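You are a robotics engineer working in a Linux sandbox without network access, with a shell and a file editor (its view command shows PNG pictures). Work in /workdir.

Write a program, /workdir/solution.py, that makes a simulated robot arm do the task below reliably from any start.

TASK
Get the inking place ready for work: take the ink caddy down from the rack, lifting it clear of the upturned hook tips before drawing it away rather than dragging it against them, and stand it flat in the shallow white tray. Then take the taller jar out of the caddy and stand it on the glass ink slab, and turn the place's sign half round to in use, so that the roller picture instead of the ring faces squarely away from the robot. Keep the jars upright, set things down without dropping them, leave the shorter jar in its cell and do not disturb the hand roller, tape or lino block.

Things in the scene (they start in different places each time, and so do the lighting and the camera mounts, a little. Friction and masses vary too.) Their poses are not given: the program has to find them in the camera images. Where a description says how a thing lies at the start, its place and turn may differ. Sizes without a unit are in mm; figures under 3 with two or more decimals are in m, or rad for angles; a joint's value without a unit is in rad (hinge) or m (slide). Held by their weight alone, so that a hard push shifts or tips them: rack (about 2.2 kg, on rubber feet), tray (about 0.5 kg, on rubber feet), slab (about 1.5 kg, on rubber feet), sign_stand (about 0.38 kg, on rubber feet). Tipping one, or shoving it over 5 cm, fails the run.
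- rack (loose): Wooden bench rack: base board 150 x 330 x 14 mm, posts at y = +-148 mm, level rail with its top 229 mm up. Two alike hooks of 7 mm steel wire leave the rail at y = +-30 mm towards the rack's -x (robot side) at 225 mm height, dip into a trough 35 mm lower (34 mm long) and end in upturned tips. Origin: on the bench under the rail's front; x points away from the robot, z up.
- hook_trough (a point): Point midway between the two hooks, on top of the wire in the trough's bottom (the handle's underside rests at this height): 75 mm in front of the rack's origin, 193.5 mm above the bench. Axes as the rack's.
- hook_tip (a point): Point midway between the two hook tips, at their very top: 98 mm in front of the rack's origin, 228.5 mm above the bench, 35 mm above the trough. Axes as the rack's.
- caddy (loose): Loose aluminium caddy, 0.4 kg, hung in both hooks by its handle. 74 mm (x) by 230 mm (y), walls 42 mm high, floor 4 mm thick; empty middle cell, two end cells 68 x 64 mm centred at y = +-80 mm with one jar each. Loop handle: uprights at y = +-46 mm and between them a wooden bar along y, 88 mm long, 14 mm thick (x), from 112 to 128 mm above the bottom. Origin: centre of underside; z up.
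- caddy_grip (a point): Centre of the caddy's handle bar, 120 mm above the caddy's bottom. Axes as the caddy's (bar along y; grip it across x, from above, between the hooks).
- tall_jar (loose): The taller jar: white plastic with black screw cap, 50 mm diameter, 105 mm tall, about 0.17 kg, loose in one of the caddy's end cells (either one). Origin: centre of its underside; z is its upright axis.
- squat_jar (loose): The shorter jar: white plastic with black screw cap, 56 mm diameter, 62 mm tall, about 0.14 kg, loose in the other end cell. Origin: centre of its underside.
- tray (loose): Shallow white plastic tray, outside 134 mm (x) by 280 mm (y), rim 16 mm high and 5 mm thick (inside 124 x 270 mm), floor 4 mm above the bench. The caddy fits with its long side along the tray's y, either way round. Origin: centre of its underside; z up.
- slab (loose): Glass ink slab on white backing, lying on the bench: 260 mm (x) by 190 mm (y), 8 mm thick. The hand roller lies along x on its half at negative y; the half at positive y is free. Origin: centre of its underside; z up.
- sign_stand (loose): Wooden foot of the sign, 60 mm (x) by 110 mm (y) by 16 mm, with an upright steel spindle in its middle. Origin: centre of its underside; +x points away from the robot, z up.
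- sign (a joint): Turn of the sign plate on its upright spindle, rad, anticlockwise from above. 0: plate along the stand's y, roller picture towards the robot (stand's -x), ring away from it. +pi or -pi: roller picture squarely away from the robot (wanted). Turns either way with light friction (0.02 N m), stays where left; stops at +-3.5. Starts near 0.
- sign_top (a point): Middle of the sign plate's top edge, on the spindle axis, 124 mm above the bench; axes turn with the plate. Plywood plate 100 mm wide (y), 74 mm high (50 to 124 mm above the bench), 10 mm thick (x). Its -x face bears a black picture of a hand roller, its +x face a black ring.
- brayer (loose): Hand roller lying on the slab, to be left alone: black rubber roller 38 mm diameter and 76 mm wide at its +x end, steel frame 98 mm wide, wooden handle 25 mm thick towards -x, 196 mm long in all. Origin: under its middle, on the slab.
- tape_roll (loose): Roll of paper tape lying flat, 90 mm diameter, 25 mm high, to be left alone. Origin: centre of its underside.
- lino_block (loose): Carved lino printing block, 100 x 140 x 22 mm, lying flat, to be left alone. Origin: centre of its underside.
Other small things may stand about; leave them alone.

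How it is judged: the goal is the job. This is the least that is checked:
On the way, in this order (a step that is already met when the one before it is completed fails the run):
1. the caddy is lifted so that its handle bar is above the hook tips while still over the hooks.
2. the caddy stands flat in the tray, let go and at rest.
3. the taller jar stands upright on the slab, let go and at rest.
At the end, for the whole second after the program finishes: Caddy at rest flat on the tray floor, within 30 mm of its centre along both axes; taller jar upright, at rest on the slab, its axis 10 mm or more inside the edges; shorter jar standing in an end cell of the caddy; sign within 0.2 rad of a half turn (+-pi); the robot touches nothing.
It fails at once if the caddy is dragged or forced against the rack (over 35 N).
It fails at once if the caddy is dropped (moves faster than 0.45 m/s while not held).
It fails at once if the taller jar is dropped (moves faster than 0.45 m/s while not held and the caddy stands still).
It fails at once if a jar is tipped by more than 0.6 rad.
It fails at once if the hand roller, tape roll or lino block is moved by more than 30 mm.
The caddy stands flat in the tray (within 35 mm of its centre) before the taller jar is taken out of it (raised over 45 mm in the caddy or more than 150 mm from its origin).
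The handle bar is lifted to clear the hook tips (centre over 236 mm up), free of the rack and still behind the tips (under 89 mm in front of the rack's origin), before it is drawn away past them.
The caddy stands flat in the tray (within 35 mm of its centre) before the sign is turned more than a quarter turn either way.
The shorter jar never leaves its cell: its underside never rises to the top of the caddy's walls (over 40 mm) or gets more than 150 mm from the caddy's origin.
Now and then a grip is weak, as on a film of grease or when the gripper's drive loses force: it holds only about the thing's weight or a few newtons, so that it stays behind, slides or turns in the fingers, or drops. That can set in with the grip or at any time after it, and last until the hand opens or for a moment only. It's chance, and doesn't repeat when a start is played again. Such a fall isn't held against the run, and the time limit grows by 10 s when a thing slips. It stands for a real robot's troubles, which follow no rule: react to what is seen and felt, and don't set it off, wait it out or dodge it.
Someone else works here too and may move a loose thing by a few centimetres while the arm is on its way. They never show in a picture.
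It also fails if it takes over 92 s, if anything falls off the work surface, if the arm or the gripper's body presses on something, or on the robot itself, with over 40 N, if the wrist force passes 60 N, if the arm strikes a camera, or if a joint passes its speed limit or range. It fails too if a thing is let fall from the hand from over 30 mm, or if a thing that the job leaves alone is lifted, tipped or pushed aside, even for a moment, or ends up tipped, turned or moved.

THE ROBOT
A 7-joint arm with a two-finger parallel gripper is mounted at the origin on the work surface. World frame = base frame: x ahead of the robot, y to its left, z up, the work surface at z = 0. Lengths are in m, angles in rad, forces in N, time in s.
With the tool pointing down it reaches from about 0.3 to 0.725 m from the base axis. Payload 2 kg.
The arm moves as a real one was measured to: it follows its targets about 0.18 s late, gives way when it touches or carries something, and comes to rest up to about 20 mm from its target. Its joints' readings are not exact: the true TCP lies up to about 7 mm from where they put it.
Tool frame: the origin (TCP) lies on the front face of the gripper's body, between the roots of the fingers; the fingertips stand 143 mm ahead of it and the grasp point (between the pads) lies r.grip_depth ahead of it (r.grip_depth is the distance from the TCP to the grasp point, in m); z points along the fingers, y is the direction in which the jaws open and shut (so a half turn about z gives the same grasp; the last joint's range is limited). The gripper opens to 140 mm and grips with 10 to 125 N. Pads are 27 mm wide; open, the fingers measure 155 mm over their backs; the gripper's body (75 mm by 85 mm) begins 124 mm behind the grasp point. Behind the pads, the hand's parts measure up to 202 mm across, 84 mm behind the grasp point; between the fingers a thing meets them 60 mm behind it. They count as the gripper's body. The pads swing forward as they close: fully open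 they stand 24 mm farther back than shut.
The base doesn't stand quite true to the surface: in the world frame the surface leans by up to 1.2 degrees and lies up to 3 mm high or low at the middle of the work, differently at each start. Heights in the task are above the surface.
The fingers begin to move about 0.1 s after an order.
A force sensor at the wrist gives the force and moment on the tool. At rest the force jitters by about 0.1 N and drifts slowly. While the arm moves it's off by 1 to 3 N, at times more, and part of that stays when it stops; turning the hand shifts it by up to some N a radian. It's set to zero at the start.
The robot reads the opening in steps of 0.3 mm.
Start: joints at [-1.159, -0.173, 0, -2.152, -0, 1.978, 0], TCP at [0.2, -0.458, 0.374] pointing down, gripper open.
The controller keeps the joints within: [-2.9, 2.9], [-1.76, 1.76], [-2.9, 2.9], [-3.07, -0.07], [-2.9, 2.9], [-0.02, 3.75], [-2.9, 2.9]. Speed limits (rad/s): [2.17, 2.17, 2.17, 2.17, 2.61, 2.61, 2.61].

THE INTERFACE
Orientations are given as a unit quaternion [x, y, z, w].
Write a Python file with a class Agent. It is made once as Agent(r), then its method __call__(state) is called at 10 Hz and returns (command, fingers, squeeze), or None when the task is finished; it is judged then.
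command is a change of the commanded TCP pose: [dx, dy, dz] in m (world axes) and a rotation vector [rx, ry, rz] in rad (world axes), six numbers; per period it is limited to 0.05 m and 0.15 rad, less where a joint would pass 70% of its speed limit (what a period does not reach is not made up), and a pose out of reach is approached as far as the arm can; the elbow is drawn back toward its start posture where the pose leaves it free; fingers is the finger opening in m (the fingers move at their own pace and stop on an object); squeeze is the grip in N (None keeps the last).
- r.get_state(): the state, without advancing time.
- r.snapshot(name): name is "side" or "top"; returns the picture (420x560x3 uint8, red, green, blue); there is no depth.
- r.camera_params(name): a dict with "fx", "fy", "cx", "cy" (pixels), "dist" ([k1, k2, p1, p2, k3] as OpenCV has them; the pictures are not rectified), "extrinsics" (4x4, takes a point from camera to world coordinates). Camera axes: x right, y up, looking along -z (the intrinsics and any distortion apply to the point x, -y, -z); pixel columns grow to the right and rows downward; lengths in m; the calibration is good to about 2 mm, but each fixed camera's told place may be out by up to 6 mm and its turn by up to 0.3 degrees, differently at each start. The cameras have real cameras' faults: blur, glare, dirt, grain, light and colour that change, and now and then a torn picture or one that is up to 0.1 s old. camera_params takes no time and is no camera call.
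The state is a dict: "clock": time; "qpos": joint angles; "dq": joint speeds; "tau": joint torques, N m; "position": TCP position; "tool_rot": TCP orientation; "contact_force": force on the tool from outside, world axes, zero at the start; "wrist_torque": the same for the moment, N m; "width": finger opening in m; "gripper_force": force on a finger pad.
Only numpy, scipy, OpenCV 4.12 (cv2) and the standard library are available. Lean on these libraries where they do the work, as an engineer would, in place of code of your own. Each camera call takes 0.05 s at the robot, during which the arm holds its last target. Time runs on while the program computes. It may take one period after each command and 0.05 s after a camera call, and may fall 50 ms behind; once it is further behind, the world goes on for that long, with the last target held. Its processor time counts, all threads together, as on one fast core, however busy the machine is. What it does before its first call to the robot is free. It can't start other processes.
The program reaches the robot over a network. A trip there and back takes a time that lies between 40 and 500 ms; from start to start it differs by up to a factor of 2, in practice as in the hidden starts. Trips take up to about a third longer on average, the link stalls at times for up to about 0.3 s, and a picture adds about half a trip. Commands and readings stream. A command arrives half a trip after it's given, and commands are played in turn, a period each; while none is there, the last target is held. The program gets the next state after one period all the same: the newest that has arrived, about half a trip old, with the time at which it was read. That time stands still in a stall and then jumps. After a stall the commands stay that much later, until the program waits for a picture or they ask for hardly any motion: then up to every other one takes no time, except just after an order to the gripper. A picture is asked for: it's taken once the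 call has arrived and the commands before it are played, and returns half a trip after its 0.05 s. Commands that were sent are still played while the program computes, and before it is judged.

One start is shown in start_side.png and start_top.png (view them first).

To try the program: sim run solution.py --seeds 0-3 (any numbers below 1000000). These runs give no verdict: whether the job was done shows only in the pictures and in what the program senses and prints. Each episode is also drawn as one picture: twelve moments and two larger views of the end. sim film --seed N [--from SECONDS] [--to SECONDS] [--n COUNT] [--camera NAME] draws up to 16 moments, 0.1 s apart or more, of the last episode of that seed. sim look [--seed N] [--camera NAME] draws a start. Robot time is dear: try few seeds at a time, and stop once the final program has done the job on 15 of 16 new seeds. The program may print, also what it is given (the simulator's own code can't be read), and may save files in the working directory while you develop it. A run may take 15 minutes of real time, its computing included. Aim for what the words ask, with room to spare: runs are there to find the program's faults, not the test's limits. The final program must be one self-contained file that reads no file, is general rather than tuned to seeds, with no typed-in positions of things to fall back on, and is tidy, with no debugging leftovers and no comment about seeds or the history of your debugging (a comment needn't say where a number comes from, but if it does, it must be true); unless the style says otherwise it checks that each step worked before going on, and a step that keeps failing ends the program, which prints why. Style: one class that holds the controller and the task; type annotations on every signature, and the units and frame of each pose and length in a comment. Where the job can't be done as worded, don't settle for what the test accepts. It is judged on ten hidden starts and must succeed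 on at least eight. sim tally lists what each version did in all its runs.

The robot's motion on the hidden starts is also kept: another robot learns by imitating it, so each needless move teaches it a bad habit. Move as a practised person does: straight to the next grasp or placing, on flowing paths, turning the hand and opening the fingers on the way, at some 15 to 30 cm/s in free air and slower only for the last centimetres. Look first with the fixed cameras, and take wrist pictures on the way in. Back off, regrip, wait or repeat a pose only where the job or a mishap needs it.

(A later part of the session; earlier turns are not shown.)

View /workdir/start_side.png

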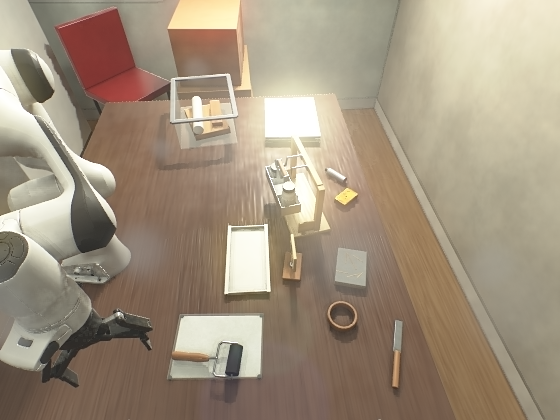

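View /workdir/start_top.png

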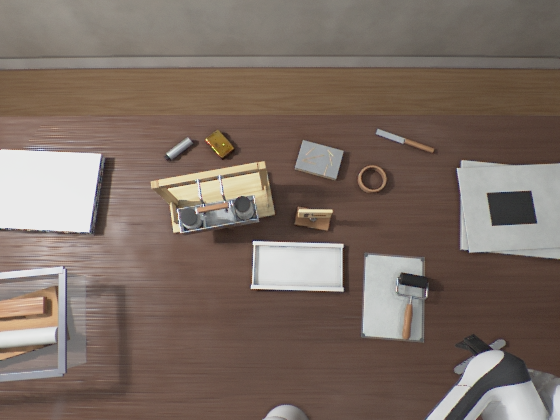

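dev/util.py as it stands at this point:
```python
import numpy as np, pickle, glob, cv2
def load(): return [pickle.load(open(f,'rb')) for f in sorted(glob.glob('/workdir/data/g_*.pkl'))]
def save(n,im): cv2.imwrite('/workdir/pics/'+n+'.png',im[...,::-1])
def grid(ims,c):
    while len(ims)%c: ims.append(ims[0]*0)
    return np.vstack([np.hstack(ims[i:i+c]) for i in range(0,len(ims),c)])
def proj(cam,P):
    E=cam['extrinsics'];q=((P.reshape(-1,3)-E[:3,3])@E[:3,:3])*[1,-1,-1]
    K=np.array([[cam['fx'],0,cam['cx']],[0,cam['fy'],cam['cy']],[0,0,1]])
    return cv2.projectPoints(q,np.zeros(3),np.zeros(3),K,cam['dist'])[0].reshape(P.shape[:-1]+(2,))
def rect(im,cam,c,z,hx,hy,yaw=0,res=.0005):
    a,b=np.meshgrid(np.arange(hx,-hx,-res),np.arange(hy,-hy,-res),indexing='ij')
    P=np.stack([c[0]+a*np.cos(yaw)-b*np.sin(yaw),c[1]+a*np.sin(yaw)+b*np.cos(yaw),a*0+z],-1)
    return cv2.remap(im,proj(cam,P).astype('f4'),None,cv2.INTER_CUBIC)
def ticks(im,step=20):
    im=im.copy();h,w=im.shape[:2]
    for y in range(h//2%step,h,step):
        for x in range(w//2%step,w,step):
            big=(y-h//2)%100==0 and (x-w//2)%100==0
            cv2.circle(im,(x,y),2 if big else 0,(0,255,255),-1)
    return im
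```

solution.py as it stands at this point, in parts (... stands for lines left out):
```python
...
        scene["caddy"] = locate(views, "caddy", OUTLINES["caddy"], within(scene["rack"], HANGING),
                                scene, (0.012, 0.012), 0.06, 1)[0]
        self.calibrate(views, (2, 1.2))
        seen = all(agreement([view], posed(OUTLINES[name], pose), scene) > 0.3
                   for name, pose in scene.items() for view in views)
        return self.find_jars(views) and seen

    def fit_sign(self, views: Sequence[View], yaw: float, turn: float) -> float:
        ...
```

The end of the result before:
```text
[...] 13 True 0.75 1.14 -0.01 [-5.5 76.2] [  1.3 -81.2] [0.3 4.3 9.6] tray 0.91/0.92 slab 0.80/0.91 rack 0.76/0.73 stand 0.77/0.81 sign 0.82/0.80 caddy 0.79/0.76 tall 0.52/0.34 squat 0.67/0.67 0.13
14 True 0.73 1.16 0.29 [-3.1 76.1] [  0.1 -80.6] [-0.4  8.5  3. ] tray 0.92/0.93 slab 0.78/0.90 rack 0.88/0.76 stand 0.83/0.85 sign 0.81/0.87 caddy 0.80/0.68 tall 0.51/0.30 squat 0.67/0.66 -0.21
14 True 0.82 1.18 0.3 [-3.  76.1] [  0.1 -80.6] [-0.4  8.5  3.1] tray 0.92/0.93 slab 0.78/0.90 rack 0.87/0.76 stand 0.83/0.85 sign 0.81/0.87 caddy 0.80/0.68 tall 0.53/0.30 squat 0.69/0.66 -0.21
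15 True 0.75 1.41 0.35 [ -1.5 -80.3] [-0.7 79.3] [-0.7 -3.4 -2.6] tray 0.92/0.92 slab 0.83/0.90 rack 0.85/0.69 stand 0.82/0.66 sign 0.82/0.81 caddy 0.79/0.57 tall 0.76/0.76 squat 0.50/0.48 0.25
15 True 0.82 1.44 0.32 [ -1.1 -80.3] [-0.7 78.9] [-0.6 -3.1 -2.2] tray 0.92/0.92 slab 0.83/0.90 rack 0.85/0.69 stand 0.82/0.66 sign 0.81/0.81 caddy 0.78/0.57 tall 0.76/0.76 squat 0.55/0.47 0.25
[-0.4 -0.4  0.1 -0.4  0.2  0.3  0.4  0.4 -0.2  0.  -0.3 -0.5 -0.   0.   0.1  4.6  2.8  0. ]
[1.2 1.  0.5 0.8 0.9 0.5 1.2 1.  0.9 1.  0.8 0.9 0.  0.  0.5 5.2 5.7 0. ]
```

```bash
cd /workdir; python3 - <<'E'
s=open('solution.py').read()
s=s.replace('''        seen = all(agreement([view], posed(OUTLINES[name], pose), scene) > 0.3
                   for name, pose in scene.items() for view in views)
''','''        scores = np.array([[agreement([view], posed(OUTLINES[name], pose), scene) for view in views]
                           for name, pose in scene.items()])
        seen = scores.mean(1).min() > SURE and scores.mean(0).min() > SURE
''')
open('solution.py','w').write(s)
E
cat > dev/go.sh <<'E'
cd /workdir; cat solution.py dev/wrap.py > dev/run.py; sim run dev/run.py --seeds $1
E
time bash dev/go.sh 0-1
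```

```text
seed 0: ran (33.95 s, 0.59 s of it while the program computed)
  peaks (forces smoothed over 0.04 s; joint_speed as a share of its limit): {'wrist_N': 8.75, 'joint_speed': 0.5}
  printed:
    0.3 jars 1.41 0.22 [ -0.9 -79.8   4.  118. ] [  2.2  79.5   4.  118. ]
    0.3 survey {'tray': [441, -16, 0, -21], 'slab': [438, -396, 0, 33], 'rack': [577, 355, 0, -113], 'stand': [607, 30, 0, -278]} [-0.  -0.   0.4 11.5  4.7  0. ]
    4.8 hand [-3.8 -3.7 -0.1  1.3  1.   0. ] [np.float32(0.51), np.float32(0.91)]
    4.8 track rack [np.float32(0.76), np.float32(0.7)] [-0.2 -0.2  0.   2.9]
    6.5 descend True [ 6.   0.7 -2.6 -7.5]
    7.0 grip True
    8.0 lift [ -1.3  -3.2 -10.1  -6.5] [-0.1 -0.4 -6.4]
    8.0 lift seen [ 1.2 -0.  -2.8 -6.1]
    11.3 track tray [np.float32(0.98), np.float32(0.93)] [-0.  -0.2  0.   0.5]
    12.8 down True [-3.  -2.9  0.3  0.5]
    14.5 hand [-0.4  2.4 -0.1 -1.4  3.6  0. ] [np.float32(0.59), np.float32(0.85)]
    14.5 track tray [np.float32(0.96), np.float32(0.91)] [ 0.  0.  0. -1.]
    14.5 track caddy [np.float32(0.36), np.float32(0.33)] [ 3.6  2.8 -0.  -9.9]
    16.3 descend True [ 0.8 -1.2  5.8  1.1]
    16.8 grip True
    20.0 track slab [np.float32(0.94), np.float32(0.89)] [ 0.2 -0.3 -0.   1.5]
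    21.2 down True [0.4 0.1 4.5 0.3]
    24.6 hand [-1.7 -2.9 -0.2  0.9  3.1 -0. ] [np.float32(0.58), np.float32(0.45)]
    24.6 track stand [np.float32(0.88), np.float32(0.83)] [ 0.2  0.5  0.  -0.8]
    24.6 jar (array([ 0.4, -0.3,  0. , -0. ]), np.float32(0.62876815)) [ 0.4 -0.3  0.   0. ]
    26.2 descend True [ 4.8 -0.  -0.4  2. ]
    26.8 grip True
    32.6 track stand [np.float32(0.75), np.float32(0.7)] [-0.6  9.6  0.  13.6]
    32.6 sign 0.8156334 [ 0.   0.  -0.   2.9]
    data/r_358975.pkl
seed 1: ran (32.44 s, 0.68 s of it while the program computed)
  peaks (forces smoothed over 0.04 s; joint_speed as a share of its limit): {'wrist_N': 9.35, 'joint_speed': 0.5}
  printed:
    0.4 jars 1.41 0.17 [  -0.6  -80.5    4.  -182.6] [  -0.8   80.4    4.  -182.6]
    0.4 survey {'tray': [415, 71, 0, -58], 'slab': [550, -248, 0, 118], 'rack': [662, 275, 0, 180], 'stand': [706, 17, 0, -451]} [ 0.  -0.  -0.6  2.6 10.3  0. ]
    4.8 hand [-7.  -2.3 -0.   1.1  0.1  0. ] [np.float32(0.38), np.float32(0.82)]
    4.8 track rack [np.float32(0.77), np.float32(0.72)] [ 0.5  0.4 -0.  -4. ]
    6.6 descend True [ 7.3 -0.2 -2.8 -2.4]
    7.1 grip True
    8.2 lift [ -2.6  -2.  -10.5 -11.9] [ 0.1  0.2 -5. ]
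    8.2 lift seen [ 2.  -0.  -5.4 -7.6]
    10.8 track tray [np.float32(0.98), np.float32(0.93)] [ 0.2  0.   0.  -1. ]
    12.2 down True [-0.3  2.7  2.7  3.6]
    14.1 hand [-5.9 -1.1 -0.   0.6  0.1  0. ] [np.float32(-0.07), np.float32(0.81)]
    14.1 track tray [np.float32(0.96), np.float32(0.91)] [-0.1 -0.3  0.  -0.8]
    14.1 track caddy [np.float32(0.53), np.float32(0.51)] [3.7 1.2 0.  6. ]
    15.8 descend True [-4.6 -2.7  6.2  4.5]
    16.3 grip True
    19.5 track slab [np.float32(0.92), np.float32(0.87)] [ 0.3 -1.1  0.  -6. ]
    20.6 down True [0.3 0.6 4.8 0.4]
    23.5 hand [-9.8 -2.1 -0.   1.4  0.9  0. ] [np.float32(0.36), np.float32(0.77)]
    23.5 track stand [np.float32(0.72), np.float32(0.67)] [ 0.3 -1.3 -0.  -5.9]
    23.5 jar (array([ 0.5, -0.2,  0. , -0. ]), np.float32(0.76437163)) [ 0.5 -0.2  0.   0. ]
    25.1 descend True [ 6.   0.3 -2.6  0.3]
    25.6 grip True
    31.0 track stand [np.float32(0.26), np.float32(0.35)] [14.9 18.1 -0.   8.6]
    31.0 sign 0.34626588 [ 0. -0.  0.  3.]
    data/r_362755.pkl
seed 0 drawn, picture: /workdir/pics/film_19_0.png
seed 1 drawn, picture: /workdir/pics/film_19_1.png
2 run

real	1m23.369s
user	0m0.054s
sys	0m0.006s
```

View /workdir/pics/film_19_0.png

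```bash
cd /workdir/dev; cat > pl.py <<'E'
import sys,pickle,numpy as np
np.set_printoptions(precision=1,suppress=True,linewidth=220,floatmode='fixed')
d=pickle.load(open('/workdir/data/r_%s.pkl'%sys.argv[1],'rb'));a,b=map(float,sys.argv[2:4])
from scipy.spatial.transform import Rotation as R
for l in d['log'][::int(sys.argv[4]) if len(sys.argv)>4 else 1]:
    s=l['st']
    if a<=s['clock']<=b: print('%.2f'%s['clock'],'T',(l['target']*1000).round().astype(int),'e',(l['hand']-l['target'])*1000,'tr',(l['trim']*1000).round().astype(int),'F',s['contact_force'],'w%.1f g%.0f'%(s['width']*1000,s['gripper_force']),'c%.2f'%l['cpu'] if l['cpu']>.03 else '')
E
cat > ov.py <<'E'
import sys;sys.path.insert(0,'/workdir')
from util import *
import solution as S
from scipy.spatial.transform import Rotation as R
def overlay(d,k,sz=(150,130),z=3,centre=None):
    L=d['looks'][k];nx=d['looks'][k+1] if k+1<len(d['looks']) else L;out=[]
    for v in L['views']:
        st=v['state'];rot=L['bench'][:3,:3].T@R.from_quat(st['tool_rot']).as_matrix();tcp=(st['position']-L['bench'][:3,3])@L['bench'][:3,:3]+nx['herr'][:3]
        im=(v['image']*(.7+.3*v['clear'][...,None])).astype('u1')
        im=cv2.resize(im,None,fx=z,fy=z,interpolation=cv2.INTER_CUBIC)
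        h=S.carried(S.hand_outline(st['width']),rot,tcp);h=h[h[:,10]==v['camera']]
        sc=L['scene']
        for rows,c in[(h,(255,0,255))]+[(S.visible(v,S.posed(S.OUTLINES[n],p),sc),(0,255,0)) for n,p in sc.items()]:
            for q in S.project(v,rows[:,:3]): cv2.circle(im,np.round((q+.5)*z-.5).astype(int).tolist(),1 if z>3 else 0,c,-1)
        c=S.project(v,tcp+rot[:,2]*(.14 if v['camera']==2 else 0))*z
        out.append(cv2.getRectSubPix(im,(sz[0]*z,sz[1]*z),np.round(c).tolist()))
    return out
if __name__=='__main__':
    ims=[]
    for f in sys.argv[1:]:
        d=pickle.load(open('/workdir/data/r_%s.pkl'%f,'rb'))
        for k in range(1,len(d['looks'])): ims+=overlay(d,k,(125,125),4)[-1:]
        ims+=overlay(d,4,(125,125),4)[:1]
    save('z1',grid(ims,4))
E
python3 ov.py 358975 362755; python3 pl.py 358975 3.5 17.5
```

View /workdir/pics/z1.png

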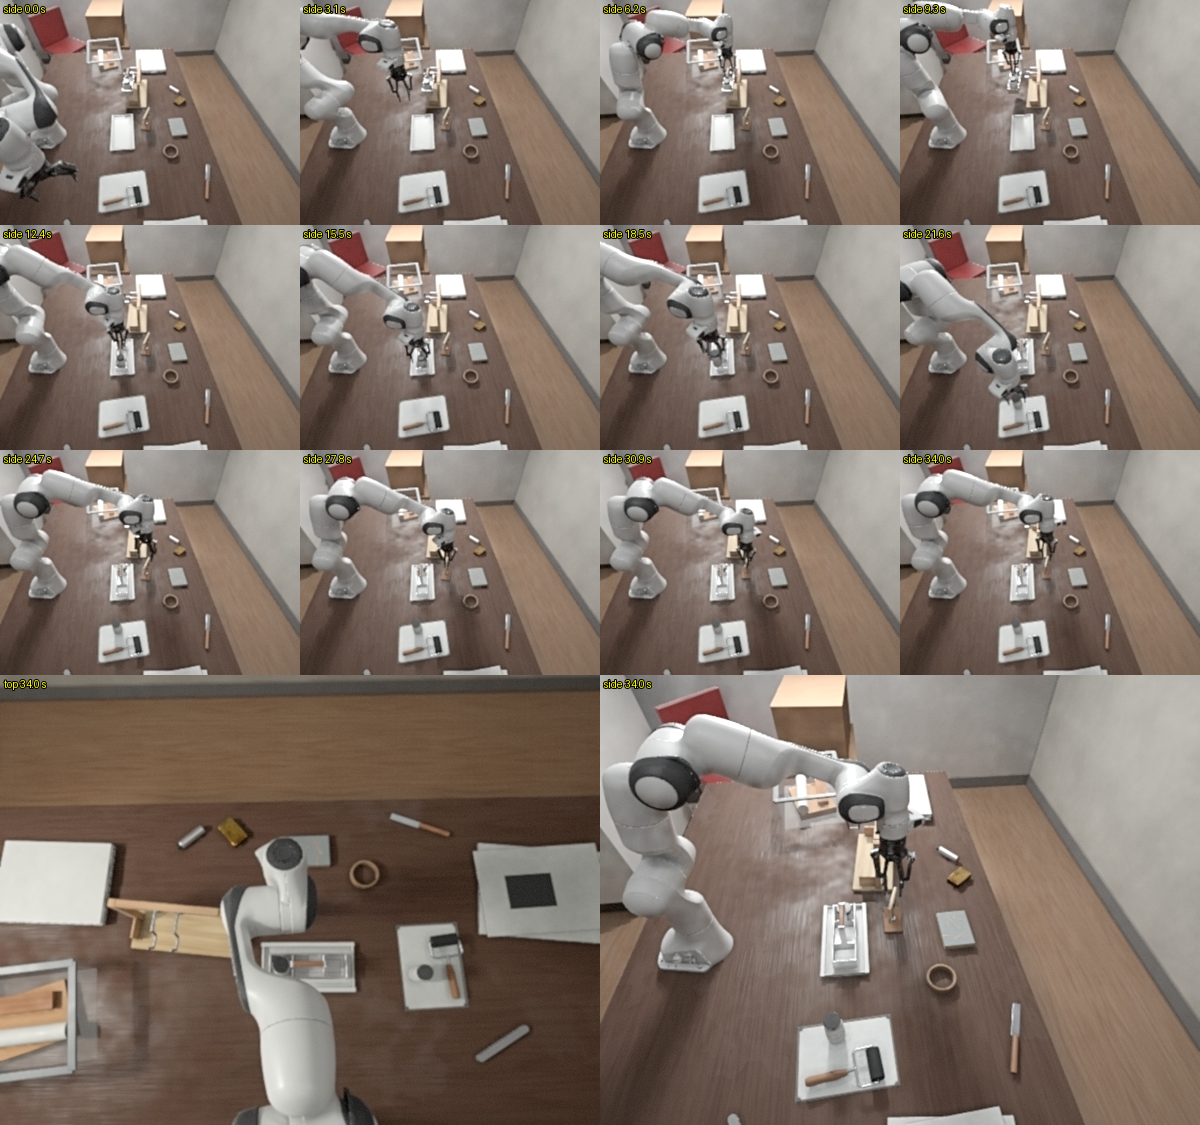

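```text
3.58 T [463 255 280 -45] e [ -53.3 -109.3    4.5   78.6] tr [-2  1  2  6 -2  0] F [ 0.2  0.0 -0.2] w45.1 g0 
3.69 T [473 281 278 -62] e [ -52.6 -108.1    4.2   76.6] tr [-1  0  2  7 -2  0] F [-0.1 -0.8  0.1] w45.1 g0 
3.79 T [483 306 277 -78] e [ -52.5 -109.1    4.2   76.5] tr [-1  0  2  8 -1  0] F [ 0.2 -0.9  0.1] w45.1 g0 
3.88 T [491 328 275 -92] e [ -51.8 -108.2    4.2   75.8] tr [-1  0  2  8 -1  0] F [ 1.2 -0.2 -0.4] w45.1 g0 
3.98 T [ 497  344  274 -103] e [ -48.5 -100.6    4.2   71.6] tr [0 0 2 9 0 0] F [-0.9  0.4  0.8] w45.1 g0 
4.08 T [ 501  357  274 -111] e [-43.5 -88.4   4.3  65.3] tr [ 0  0  2 11  0  0] F [ 0.6 -1.2  0.2] w45.1 g0 
4.19 T [ 504  365  273 -116] e [-35.0 -69.0   4.2  55.9] tr [ 1  0  2 12  1  0] F [ 1.0 -1.0  0.3] w45.1 g0 
4.30 T [ 506  368  273 -118] e [-24.9 -46.2   3.1  45.5] tr [ 1 -1  2 13  3  0] F [0.8 0.5 0.5] w45.1 g0 
4.76 T [ 506  368  270 -118] e [-7.1 -4.0 -2.3 18.3] tr [ 2  0  3 10  2 -3] F [ 0.4  0.0 -0.4] w45.1 g0 c0.12
4.92 T [ 505  367  263 -117] e [-6.1 -3.7  6.0 16.2] tr [ 3  0  3  6  1 -5] F [ 0.4  0.0 -0.1] w45.1 g0 
5.02 T [ 505  366  251 -116] e [-5.5 -3.0 18.1 14.4] tr [ 4  1  3  3  0 -8] F [-0.1 -0.4 -0.4] w45.1 g0 
5.11 T [ 505  365  238 -115] e [-3.6 -1.7 31.8 11.3] tr [ 5  1  3  1 -1 -9] F [-0.2 -0.2  0.3] w45.1 g0 
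5.22 T [ 505  365  224 -113] e [-3.0 -0.2 41.5  8.3] tr [  5   2   3  -1  -2 -10] F [ 0.5 -1.0  0.7] w45.1 g0 
5.32 T [ 505  364  214 -112] e [-3.4  0.6 45.2  6.4] tr [  5   2   3  -1  -3 -11] F [ 0.4 -0.1 -0.9] w45.1 g0 
5.41 T [ 505  363  206 -111] e [-2.2  2.3 44.7  4.9] tr [  6   2   3  -2  -5 -11] F [-0.3  0.8 -0.4] w45.1 g0 
5.52 T [ 505  363  200 -111] e [-0.1  3.7 37.5  3.2] tr [  6   2   3  -2  -7 -12] F [-0.3 -0.8  1.0] w45.1 g0 
5.62 T [ 505  363  197 -110] e [ 1.2  4.1 27.1  1.6] tr [  6   2   3  -2 -10 -12] F [-0.2  0.6 -0.2] w45.1 g0 
5.72 T [ 505  363  197 -110] e [ 1.9  3.6 15.5  0.5] tr [  5   1   3  -2 -13 -12] F [ 1.0 -1.0 -0.2] w45.1 g0 
5.81 T [ 505  363  197 -110] e [ 2.3  3.0  7.6 -0.2] tr [  5   1   3  -2 -16 -12] F [ 0.7  0.2 -0.5] w45.1 g0 
5.92 T [ 505  363  197 -110] e [ 2.7  2.3  1.6 -0.6] tr [  5   1   3  -2 -18 -12] F [ 0.7 -0.5 -0.2] w45.1 g0 
6.02 T [ 505  363  197 -110] e [ 3.5  2.1 -1.2 -0.6] tr [  4   0   3   0 -20 -12] F [ 0.2  0.4 -0.3] w45.1 g0 
6.11 T [ 505  363  197 -110] e [ 4.6  2.2 -2.4 -0.7] tr [  3   0   4   1 -22 -12] F [ 0.3  0.4 -0.3] w45.1 g0 
6.21 T [ 505  363  197 -110] e [ 5.8  2.2 -3.2 -1.0] tr [  3   0   4   3 -23 -12] F [ 0.3 -0.1 -0.2] w45.1 g0 
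6.32 T [ 505  363  197 -110] e [ 6.8  1.5 -3.4 -1.7] tr [  1  -1   5   6 -22 -12] F [ 0.2 -0.0 -0.1] w45.1 g0 
6.40 T [ 505  363  197 -110] e [ 6.8  1.1 -3.3 -3.5] tr [  0  -1   5   8 -22 -11] F [ 0.4  0.1 -0.3] w45.1 g0 
6.52 T [ 505  363  197 -110] e [ 6.0  0.7 -2.6 -7.5] tr [  0  -1   5   8 -22 -11] F [-0.1 -0.2 -0.3] w45.1 g0 
6.62 T [ 505  363  197 -110] e [  5.0   0.4  -1.9 -11.5] tr [  0  -1   5   8 -22 -11] F [ 0.1  0.4 -0.1] w45.1 g0 
6.72 T [ 505  363  197 -110] e [  3.9   0.1  -1.1 -15.6] tr [  0  -1   5   8 -22 -11] F [ 0.4  0.1 -0.0] w42.8 g0 
6.82 T [ 505  363  197 -110] e [  3.2  -0.4  -0.5 -18.8] tr [  0  -1   5   8 -22 -11] F [ 0.1  0.1 -0.4] w21.9 g0 
6.92 T [ 505  363  197 -110] e [  2.3  -0.4  -0.3 -21.2] tr [  0  -1   5   8 -22 -11] F [-2.7 -0.5  1.2] w13.7 g6 
7.01 T [ 505  363  200 -110] e [  2.5  -0.4  -3.3 -22.4] tr [  0  -1  12  10 -20  -7] F [-0.2  0.1  0.2] w12.0 g69 
7.12 T [ 505  363  207 -110] e [  2.6  -0.4 -10.8 -23.3] tr [  0  -1  12  13 -19  -4] F [-0.2  0.3  0.3] w12.0 g69 
7.21 T [ 505  363  217 -110] e [  2.6  -0.5 -20.2 -23.3] tr [ -1  -1  12  15 -17   0] F [ 0.2  0.6 -1.4] w12.0 g68 
7.32 T [ 505  363  226 -110] e [  2.7  -0.5 -29.4 -22.0] tr [ -1  -1  12  17 -16   3] F [ 0.5  0.4 -5.8] w12.0 g68 
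7.41 T [ 504  363  236 -110] e [  2.7  -0.5 -38.5 -19.9] tr [ -1   0  12  18 -15   6] F [ 0.0  0.3 -7.7] w12.0 g68 
7.52 T [ 504  363  243 -110] e [  2.3  -1.0 -43.9 -16.9] tr [ -2   0  12  19 -14   8] F [ 0.9  0.5 -8.3] w12.0 g68 
7.62 T [ 504  363  247 -110] e [  0.9  -2.4 -41.6 -14.2] tr [ -2   0  12  20 -13  10] F [ 0.3  0.1 -8.6] w12.0 g68 
7.72 T [ 504  363  247 -110] e [ -0.3  -3.5 -32.3 -11.8] tr [ -2   0  12  21 -13  11] F [ 0.2  0.4 -8.0] w12.0 g68 
7.98 T [ 501  363  247 -110] e [  2.2  -3.6 -10.1  -6.5] tr [ -1   1  12  22 -12  12] F [-0.4 -0.3 -6.2] w12.0 g68 
8.08 T [ 493  364  247 -110] e [10.5 -4.0 -8.8 -5.1] tr [ -1   1  13  22 -10  13] F [ 0.9  0.7 -6.8] w12.0 g68 
8.19 T [ 479  366  247 -110] e [23.3 -5.5 -8.9 -4.5] tr [-1  2 15 23 -9 14] F [ 0.5  0.3 -7.1] w12.0 g68 
8.28 T [ 465  367  247 -110] e [37.4 -6.7 -9.1 -4.2] tr [-1  2 16 23 -8 14] F [ 0.8 -0.3 -7.3] w12.0 g68 
8.38 T [ 450  369  247 -110] e [49.7 -6.1 -9.2 -1.9] tr [-1  2 17 23 -8 14] F [ 0.7 -0.6 -6.9] w12.0 g68 
8.48 T [ 435  370  247 -110] e [58.4 -3.7 -8.8  4.3] tr [-1  2 18 23 -8 14] F [ 1.5 -0.3 -6.8] w12.0 g68 
8.58 T [ 421  371  247 -110] e [61.0 -0.2 -7.7 14.5] tr [-1  1 18 23 -9 13] F [ 1.3  0.3 -8.5] w12.0 g68 
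8.68 T [ 413  367  247 -109] e [55.0  6.6 -6.0 26.2] tr [-1  1 19 23 -9 10] F [ 1.1 -0.5 -8.4] w12.0 g68 
8.78 T [ 410  357  247 -107] e [42.9 18.7 -4.3 30.7] tr [ -1   0  19  23 -11   7] F [ 2.2  0.2 -7.3] w12.0 g68 
8.88 T [ 411  341  248 -103] e [23.8 35.3 -2.4 30.1] tr [ -1  -1  19  24 -12   4] F [-0.6  0.9 -7.7] w12.0 g68 
8.97 T [413 321 249 -98] e [ 9.9 54.2 -1.9 26.6] tr [ -1  -1  19  25 -14   1] F [-1.6  0.0 -6.1] w12.0 g68 
9.08 T [415 296 250 -93] e [-3.5 71.4 -1.6 17.5] tr [ -1  -1  19  26 -16  -1] F [-2.4  1.0 -6.5] w12.0 g68 
9.18 T [418 268 252 -86] e [-8.7 86.6 -2.2 -3.3] tr [ -1  -1  19  27 -17  -1] F [-1.0  1.2 -7.2] w12.0 g68 
9.28 T [420 240 253 -80] e [ -9.3  94.0  -2.8 -21.0] tr [ -1  -1  19  28 -18  -1] F [ 0.2  0.8 -7.4] w12.0 g68 
9.38 T [423 213 255 -74] e [ -8.4 100.7  -3.6 -28.9] tr [ -1  -1  19  29 -19  -1] F [-0.2  1.0 -7.0] w12.0 g68 
9.45 T [425 185 256 -68] e [ -7.7 108.5  -4.2 -33.8] tr [ -1  -1  19  30 -19  -1] F [ 0.7  0.9 -6.4] w12.0 g68 
9.58 T [428 157 257 -61] e [ -5.3  97.5  -3.5 -36.1] tr [ -2  -1  19  30 -20  -1] F [ 1.2 -0.0 -7.2] w12.0 g68 
9.68 T [430 130 259 -55] e [ -5.3  96.4  -3.1 -38.8] tr [ -2  -1  19  31 -21  -1] F [ 1.4 -0.6 -6.8] w12.0 g68 
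9.78 T [433 102 260 -49] e [ -6.2  98.9  -2.9 -41.3] tr [ -2  -1  19  31 -22   0] F [ 0.6  0.0 -7.4] w12.0 g68 
9.88 T [435  75 262 -42] e [ -7.3 100.4  -2.7 -43.1] tr [ -2  -1  18  31 -22   0] F [-0.5  0.2 -6.9] w12.0 g68 
9.98 T [438  47 263 -36] e [ -7.8  99.6  -2.8 -43.2] tr [ -2  -1  18  30 -23   0] F [-1.5  1.3 -8.1] w12.0 g68 
10.08 T [440  22 263 -30] e [ -7.5  96.9  -1.6 -42.5] tr [ -2  -1  18  30 -24   0] F [ 0.6  1.0 -7.2] w12.0 g68 
10.18 T [442   3 257 -26] e [ -6.5  88.3   5.1 -40.5] tr [ -2  -1  18  29 -24   0] F [-0.2  1.4 -7.4] w12.0 g68 
10.28 T [443 -10 246 -23] e [ -4.8  73.6  17.1 -37.2] tr [ -2  -1  18  28 -25   1] F [-0.5 -0.9 -7.3] w12.0 g68 
10.38 T [444 -18 229 -21] e [ -3.3  55.1  34.5 -33.6] tr [ -2  -1  18  27 -25   1] F [ 0.5 -0.8 -7.4] w12.0 g68 
10.48 T [444 -21 208 -21] e [ -3.2  34.4  54.4 -30.2] tr [ -2  -1  18  25 -25   2] F [ 1.7 -1.6 -6.1] w12.0 g68 
10.58 T [444 -21 190 -21] e [ -5.3  16.8  66.9 -27.0] tr [ -2  -1  18  23 -26   2] F [ 0.1 -1.9 -5.2] w12.0 g68 
10.68 T [444 -21 177 -21] e [ -6.6   6.7  70.7 -24.6] tr [ -1  -1  18  21 -27   3] F [ 0.5 -2.0 -4.6] w12.0 g68 
10.78 T [444 -21 169 -21] e [ -7.4   1.2  61.7 -22.0] tr [ -1   0  18  19 -28   5] F [-1.1 -1.9 -6.1] w12.0 g68 
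10.88 T [444 -21 165 -21] e [ -8.3   0.3  45.3 -19.4] tr [  0   0  18  17 -28   6] F [ 0.3 -0.7 -6.9] w12.0 g68 
11.30 T [444 -21 162 -21] e [-10.2   1.2   3.9 -10.9] tr [  1  -1  18  16 -30   8] F [-0.2 -0.1 -7.9] w12.0 g68 c0.07
11.41 T [444 -21 154 -20] e [ -9.6   1.0  11.9 -10.9] tr [  3  -1  17  14 -32  10] F [ 0.0 -0.2 -7.3] w12.0 g68 
11.50 T [444 -21 143 -20] e [ -9.4   0.8  22.5 -11.0] tr [  4  -1  17  13 -34  11] F [-0.2  0.1 -8.2] w12.0 g68 
11.61 T [444 -21 135 -20] e [-8.4  0.5 30.8 -9.8] tr [  6  -1  17  11 -36  13] F [-0.4  0.0 -6.6] w12.0 g68 
11.71 T [444 -21 129 -20] e [-6.6  0.0 34.8 -7.8] tr [  6  -1  17  11 -36  13] F [ 0.3 -0.1 -5.8] w12.0 g68 
11.81 T [444 -21 124 -20] e [-4.9 -0.6 32.9 -5.4] tr [  6  -1  17  11 -36  13] F [ 0.0 -0.1 -6.3] w12.0 g68 
11.90 T [444 -21 121 -20] e [-4.1 -1.2 27.6 -3.2] tr [  6  -1  17  11 -36  13] F [ 1.1 -0.3 -7.3] w12.0 g68 
12.01 T [444 -21 119 -20] e [-4.2 -2.0 19.3 -1.2] tr [  6  -1  17  11 -36  13] F [ 0.1 -0.5 -8.6] w12.0 g68 
12.11 T [444 -21 117 -20] e [-4.6 -2.8 13.5 -0.1] tr [  6  -1  17  11 -36  13] F [ 0.4  0.0 -7.7] w12.0 g68 
12.20 T [444 -21 115 -20] e [-4.6 -3.1 11.2  0.4] tr [  6  -1  17  11 -36  13] F [ 0.3 -0.1 -7.5] w12.0 g68 
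12.31 T [444 -21 113 -20] e [-4.5 -3.2 10.8  0.5] tr [  6  -1  17  11 -36  13] F [ 0.0  0.4 -7.5] w12.0 g68 
12.41 T [444 -21 110 -20] e [-4.3 -3.2 11.9  0.6] tr [  6  -1  17  11 -36  13] F [-0.4  0.6 -7.3] w12.0 g68 
12.49 T [444 -21 108 -20] e [-4.1 -3.2 13.6  0.6] tr [  6  -1  17  11 -36  13] F [ 0.2  0.7 -6.9] w12.0 g68 
12.61 T [444 -21 105 -20] e [-3.8 -3.0 14.7  0.8] tr [  6  -1  17  11 -36  13] F [-0.3  0.9 -4.8] w12.0 g68 
12.71 T [444 -21 103 -20] e [-3.4 -3.0 16.9  1.0] tr [  6  -1  17  11 -36  13] F [-0.3  0.4 -4.0] w12.0 g68 
12.81 T [444 -21 111 -20] e [-3.0 -2.9  8.0  0.5] tr [  6  -1  17  11 -36  13] F [-0.4  1.2 -2.8] w12.0 g69 
12.91 T [444 -21 111 -20] e [-2.5 -2.8  7.6  0.3] tr [  6  -1  17  11 -36  13] F [-0.9  0.6 -1.5] w12.0 g69 
13.01 T [444 -21 111 -20] e [-2.0 -2.9  7.3  0.3] tr [  6  -1  17  11 -36  13] F [-0.0 -0.8 -2.0] w14.4 g2 
13.11 T [444 -21 122 -20] e [-0.9 -2.8 -3.1  0.6] tr [  6  -1  10  13 -34  13] F [0.5 0.4 0.1] w38.3 g0 
13.21 T [444 -21 130 -20] e [ -0.1  -3.0 -10.1   0.7] tr [  6   0  10  14 -32  12] F [ 0.4 -0.1  0.3] w63.6 g0 
13.31 T [444 -21 142 -20] e [  0.4  -3.1 -22.1   0.7] tr [  6   0  10  15 -30  12] F [ 0.1 -0.2 -0.3] w75.9 g0 
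13.41 T [444 -23 155 -20] e [  1.9  -1.1 -33.8   0.1] tr [  5   1  10  16 -28  12] F [-0.1  0.2 -0.6] w75.9 g0 
13.51 T [443 -29 163 -18] e [  5.2   5.9 -37.5  -1.6] tr [  5   1  10  17 -25  12] F [-0.0  0.7 -0.8] w75.9 g0 
13.61 T [442 -42 165 -15] e [  7.6  18.5 -32.3  -4.4] tr [  4   1  10  17 -23  12] F [ 0.1  0.3 -1.3] w75.9 g0 
13.70 T [441 -59 165 -11] e [  9.6  35.2 -21.6  -8.5] tr [  4   2  10  18 -20  12] F [ 0.3  0.3 -0.5] w75.9 g0 
13.81 T [439 -75 164  -7] e [ 11.1  48.6  -8.1 -10.9] tr [  3   2  10  19 -18  12] F [-0.4  0.3  1.1] w75.9 g0 
13.91 T [438 -88 164  -4] e [ 11.4  53.5   0.6 -10.8] tr [  2   2  10  19 -15  12] F [-0.2  0.4  1.1] w75.9 g0 
14.01 T [438 -95 164  -3] e [10.3 48.9  4.0 -9.2] tr [  1   2  10  19 -13  12] F [0.0 0.6 1.4] w75.9 g0 
14.11 T [437 -99 164  -2] e [ 8.0 36.3  4.1 -7.8] tr [  1   2  10  19 -11  12] F [0.4 0.2 0.8] w75.9 g0 
14.52 T [437 -99 161  -2] e [ 3.4  8.4  7.0 -4.7] tr [ 0  1  9 18 -8 13] F [0.3 0.3 0.1] w75.9 g0 c0.12
14.68 T [437 -99 152  -2] e [ 3.4  8.4 15.2 -4.5] tr [ 0  0  8 16 -6 14] F [ 0.3  0.1 -0.2] w75.9 g0 
14.76 T [437 -99 139  -2] e [ 3.4  8.4 28.2 -4.2] tr [-1 -1  8 15 -3 14] F [ 0.2 -0.2 -0.2] w75.9 g0 
14.88 T [437 -99 125  -2] e [ 3.0  7.3 42.8 -1.9] tr [-1 -2  7 14 -1 15] F [ 0.5 -0.2 -0.0] w75.9 g0 
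14.97 T [437 -99 110  -3] e [ 1.5  4.5 55.5 -1.1] tr [-1 -3  7 13  0 15] F [-0.0  0.4  0.7] w75.9 g0 
15.07 T [437 -99  97  -3] e [-1.3  2.0 61.1 -0.6] tr [-1 -3  7 12  1 15] F [-0.4  0.2  1.6] w75.9 g0 
15.18 T [437 -99  88  -3] e [-2.4 -0.3 58.2  0.1] tr [-1 -3  7 12  0 15] F [0.1 0.5 0.9] w75.9 g0 
15.28 T [437 -99  81  -3] e [-3.0 -2.0 49.3  1.1] tr [ 0 -3  7 11  0 15] F [ 0.4  0.0 -0.5] w75.9 g0 
15.38 T [437 -99  78  -3] e [-3.7 -3.3 36.9  2.2] tr [ 0 -2  7 11 -2 15] F [ 0.7 -0.9 -0.2] w75.9 g0 
15.47 T [437 -99  78  -3] e [-4.1 -4.0 23.6  3.1] tr [ 0 -2  7 11 -4 14] F [ 0.0 -0.2 -0.6] w75.9 g0 
15.57 T [437 -99  78  -3] e [-4.1 -4.0 14.0  3.5] tr [ 1 -1  7 12 -6 14] F [ 0.2 -0.8 -0.4] w75.9 g0 
15.68 T [437 -99  78  -3] e [-3.7 -3.7  8.1  3.6] tr [ 2 -1  7 13 -9 13] F [ 1.2  0.1 -1.0] w75.9 g0 
15.78 T [437 -99  78  -3] e [-3.1 -3.4  5.9  3.3] tr [  2   0   7  13 -12  13] F [ 0.5  0.4 -0.7] w75.9 g0 
15.88 T [437 -99  78  -3] e [-2.2 -2.9  5.9  2.9] tr [  2   0   7  14 -15  12] F [ 0.2  0.2 -0.2] w75.9 g0 
15.97 T [437 -99  78  -3] e [-1.2 -2.5  6.1  2.4] tr [  3   1   6  14 -17  12] F [ 0.2  0.7 -0.1] w75.9 g0 
16.07 T [437 -99  78  -3] e [-0.3 -2.1  6.3  1.9] tr [  3   1   5  15 -18  12] F [0.3 0.2 0.2] w75.9 g0 
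16.18 T [437 -99  78  -3] e [ 0.5 -1.6  6.2  1.4] tr [  3   1   4  15 -20  11] F [0.1 0.0 0.1] w75.9 g0 
16.27 T [437 -99  78  -3] e [ 0.8 -1.2  5.8  1.1] tr [  3   1   4  15 -20  11] F [ 0.3 -0.0  0.1] w75.9 g0 
16.37 T [437 -99  78  -3] e [ 0.9 -0.7  5.1  0.8] tr [  3   1   4  15 -20  11] F [-0.1 -0.3  0.2] w75.9 g0 
16.40 T [437 -99  78  -3] e [ 0.8 -0.6  4.8  0.8] tr [  3   1   4  15 -20  11] F [-0.5 -0.2  0.1] w75.9 g0 
16.57 T [437 -99  78  -3] e [ 0.5 -0.1  3.7  0.5] tr [  3   1   4  15 -20  11] F [ 0.2  0.2 -0.1] w60.2 g0 
16.68 T [437 -99  78  -3] e [ 1.2 -0.2  3.8  0.4] tr [  3   1   4  15 -20  11] F [0.9 0.3 0.2] w52.7 g0 
16.77 T [437 -99  81  -3] e [ 1.5 -0.2  0.7  0.4] tr [  2   1   4  15 -19  11] F [ 0.6  0.5 -0.3] w47.5 g40 
16.88 T [437 -99  90  -3] e [ 1.5 -0.3 -7.5  0.3] tr [  2   1   4  15 -18  11] F [0.3 0.1 1.6] w47.5 g40 
16.97 T [437 -99 103  -3] e [  1.5  -0.3 -20.6   0.4] tr [  2   1   4  15 -18  11] F [ 0.1 -0.0  0.7] w47.5 g40 
17.07 T [437 -99 121  -3] e [  1.5  -0.3 -38.4   0.4] tr [  2   1   4  15 -17  11] F [0.3 0.3 0.3] w47.5 g40 
17.18 T [437 -99 140  -3] e [  1.6  -0.3 -58.0   0.5] tr [  2   1   4  15 -17  11] F [ 0.6  0.2 -0.8] w47.5 g40 
17.27 T [437 -99 160  -3] e [  1.8  -0.4 -76.9   0.5] tr [  1   1   4  15 -17  11] F [ 0.8 -0.2 -2.6] w47.5 g40 
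17.37 T [437 -99 180  -3] e [  1.3  -0.2 -92.1   0.2] tr [  1   1   4  15 -16  11] F [ 0.1 -0.2 -3.6] w47.5 g40 
17.48 T [437 -99 199  -3] e [  0.9   0.3 -98.2   0.1] tr [  1   1   4  15 -16  11] F [ 1.0  0.8 -4.1] w47.5 g40
```

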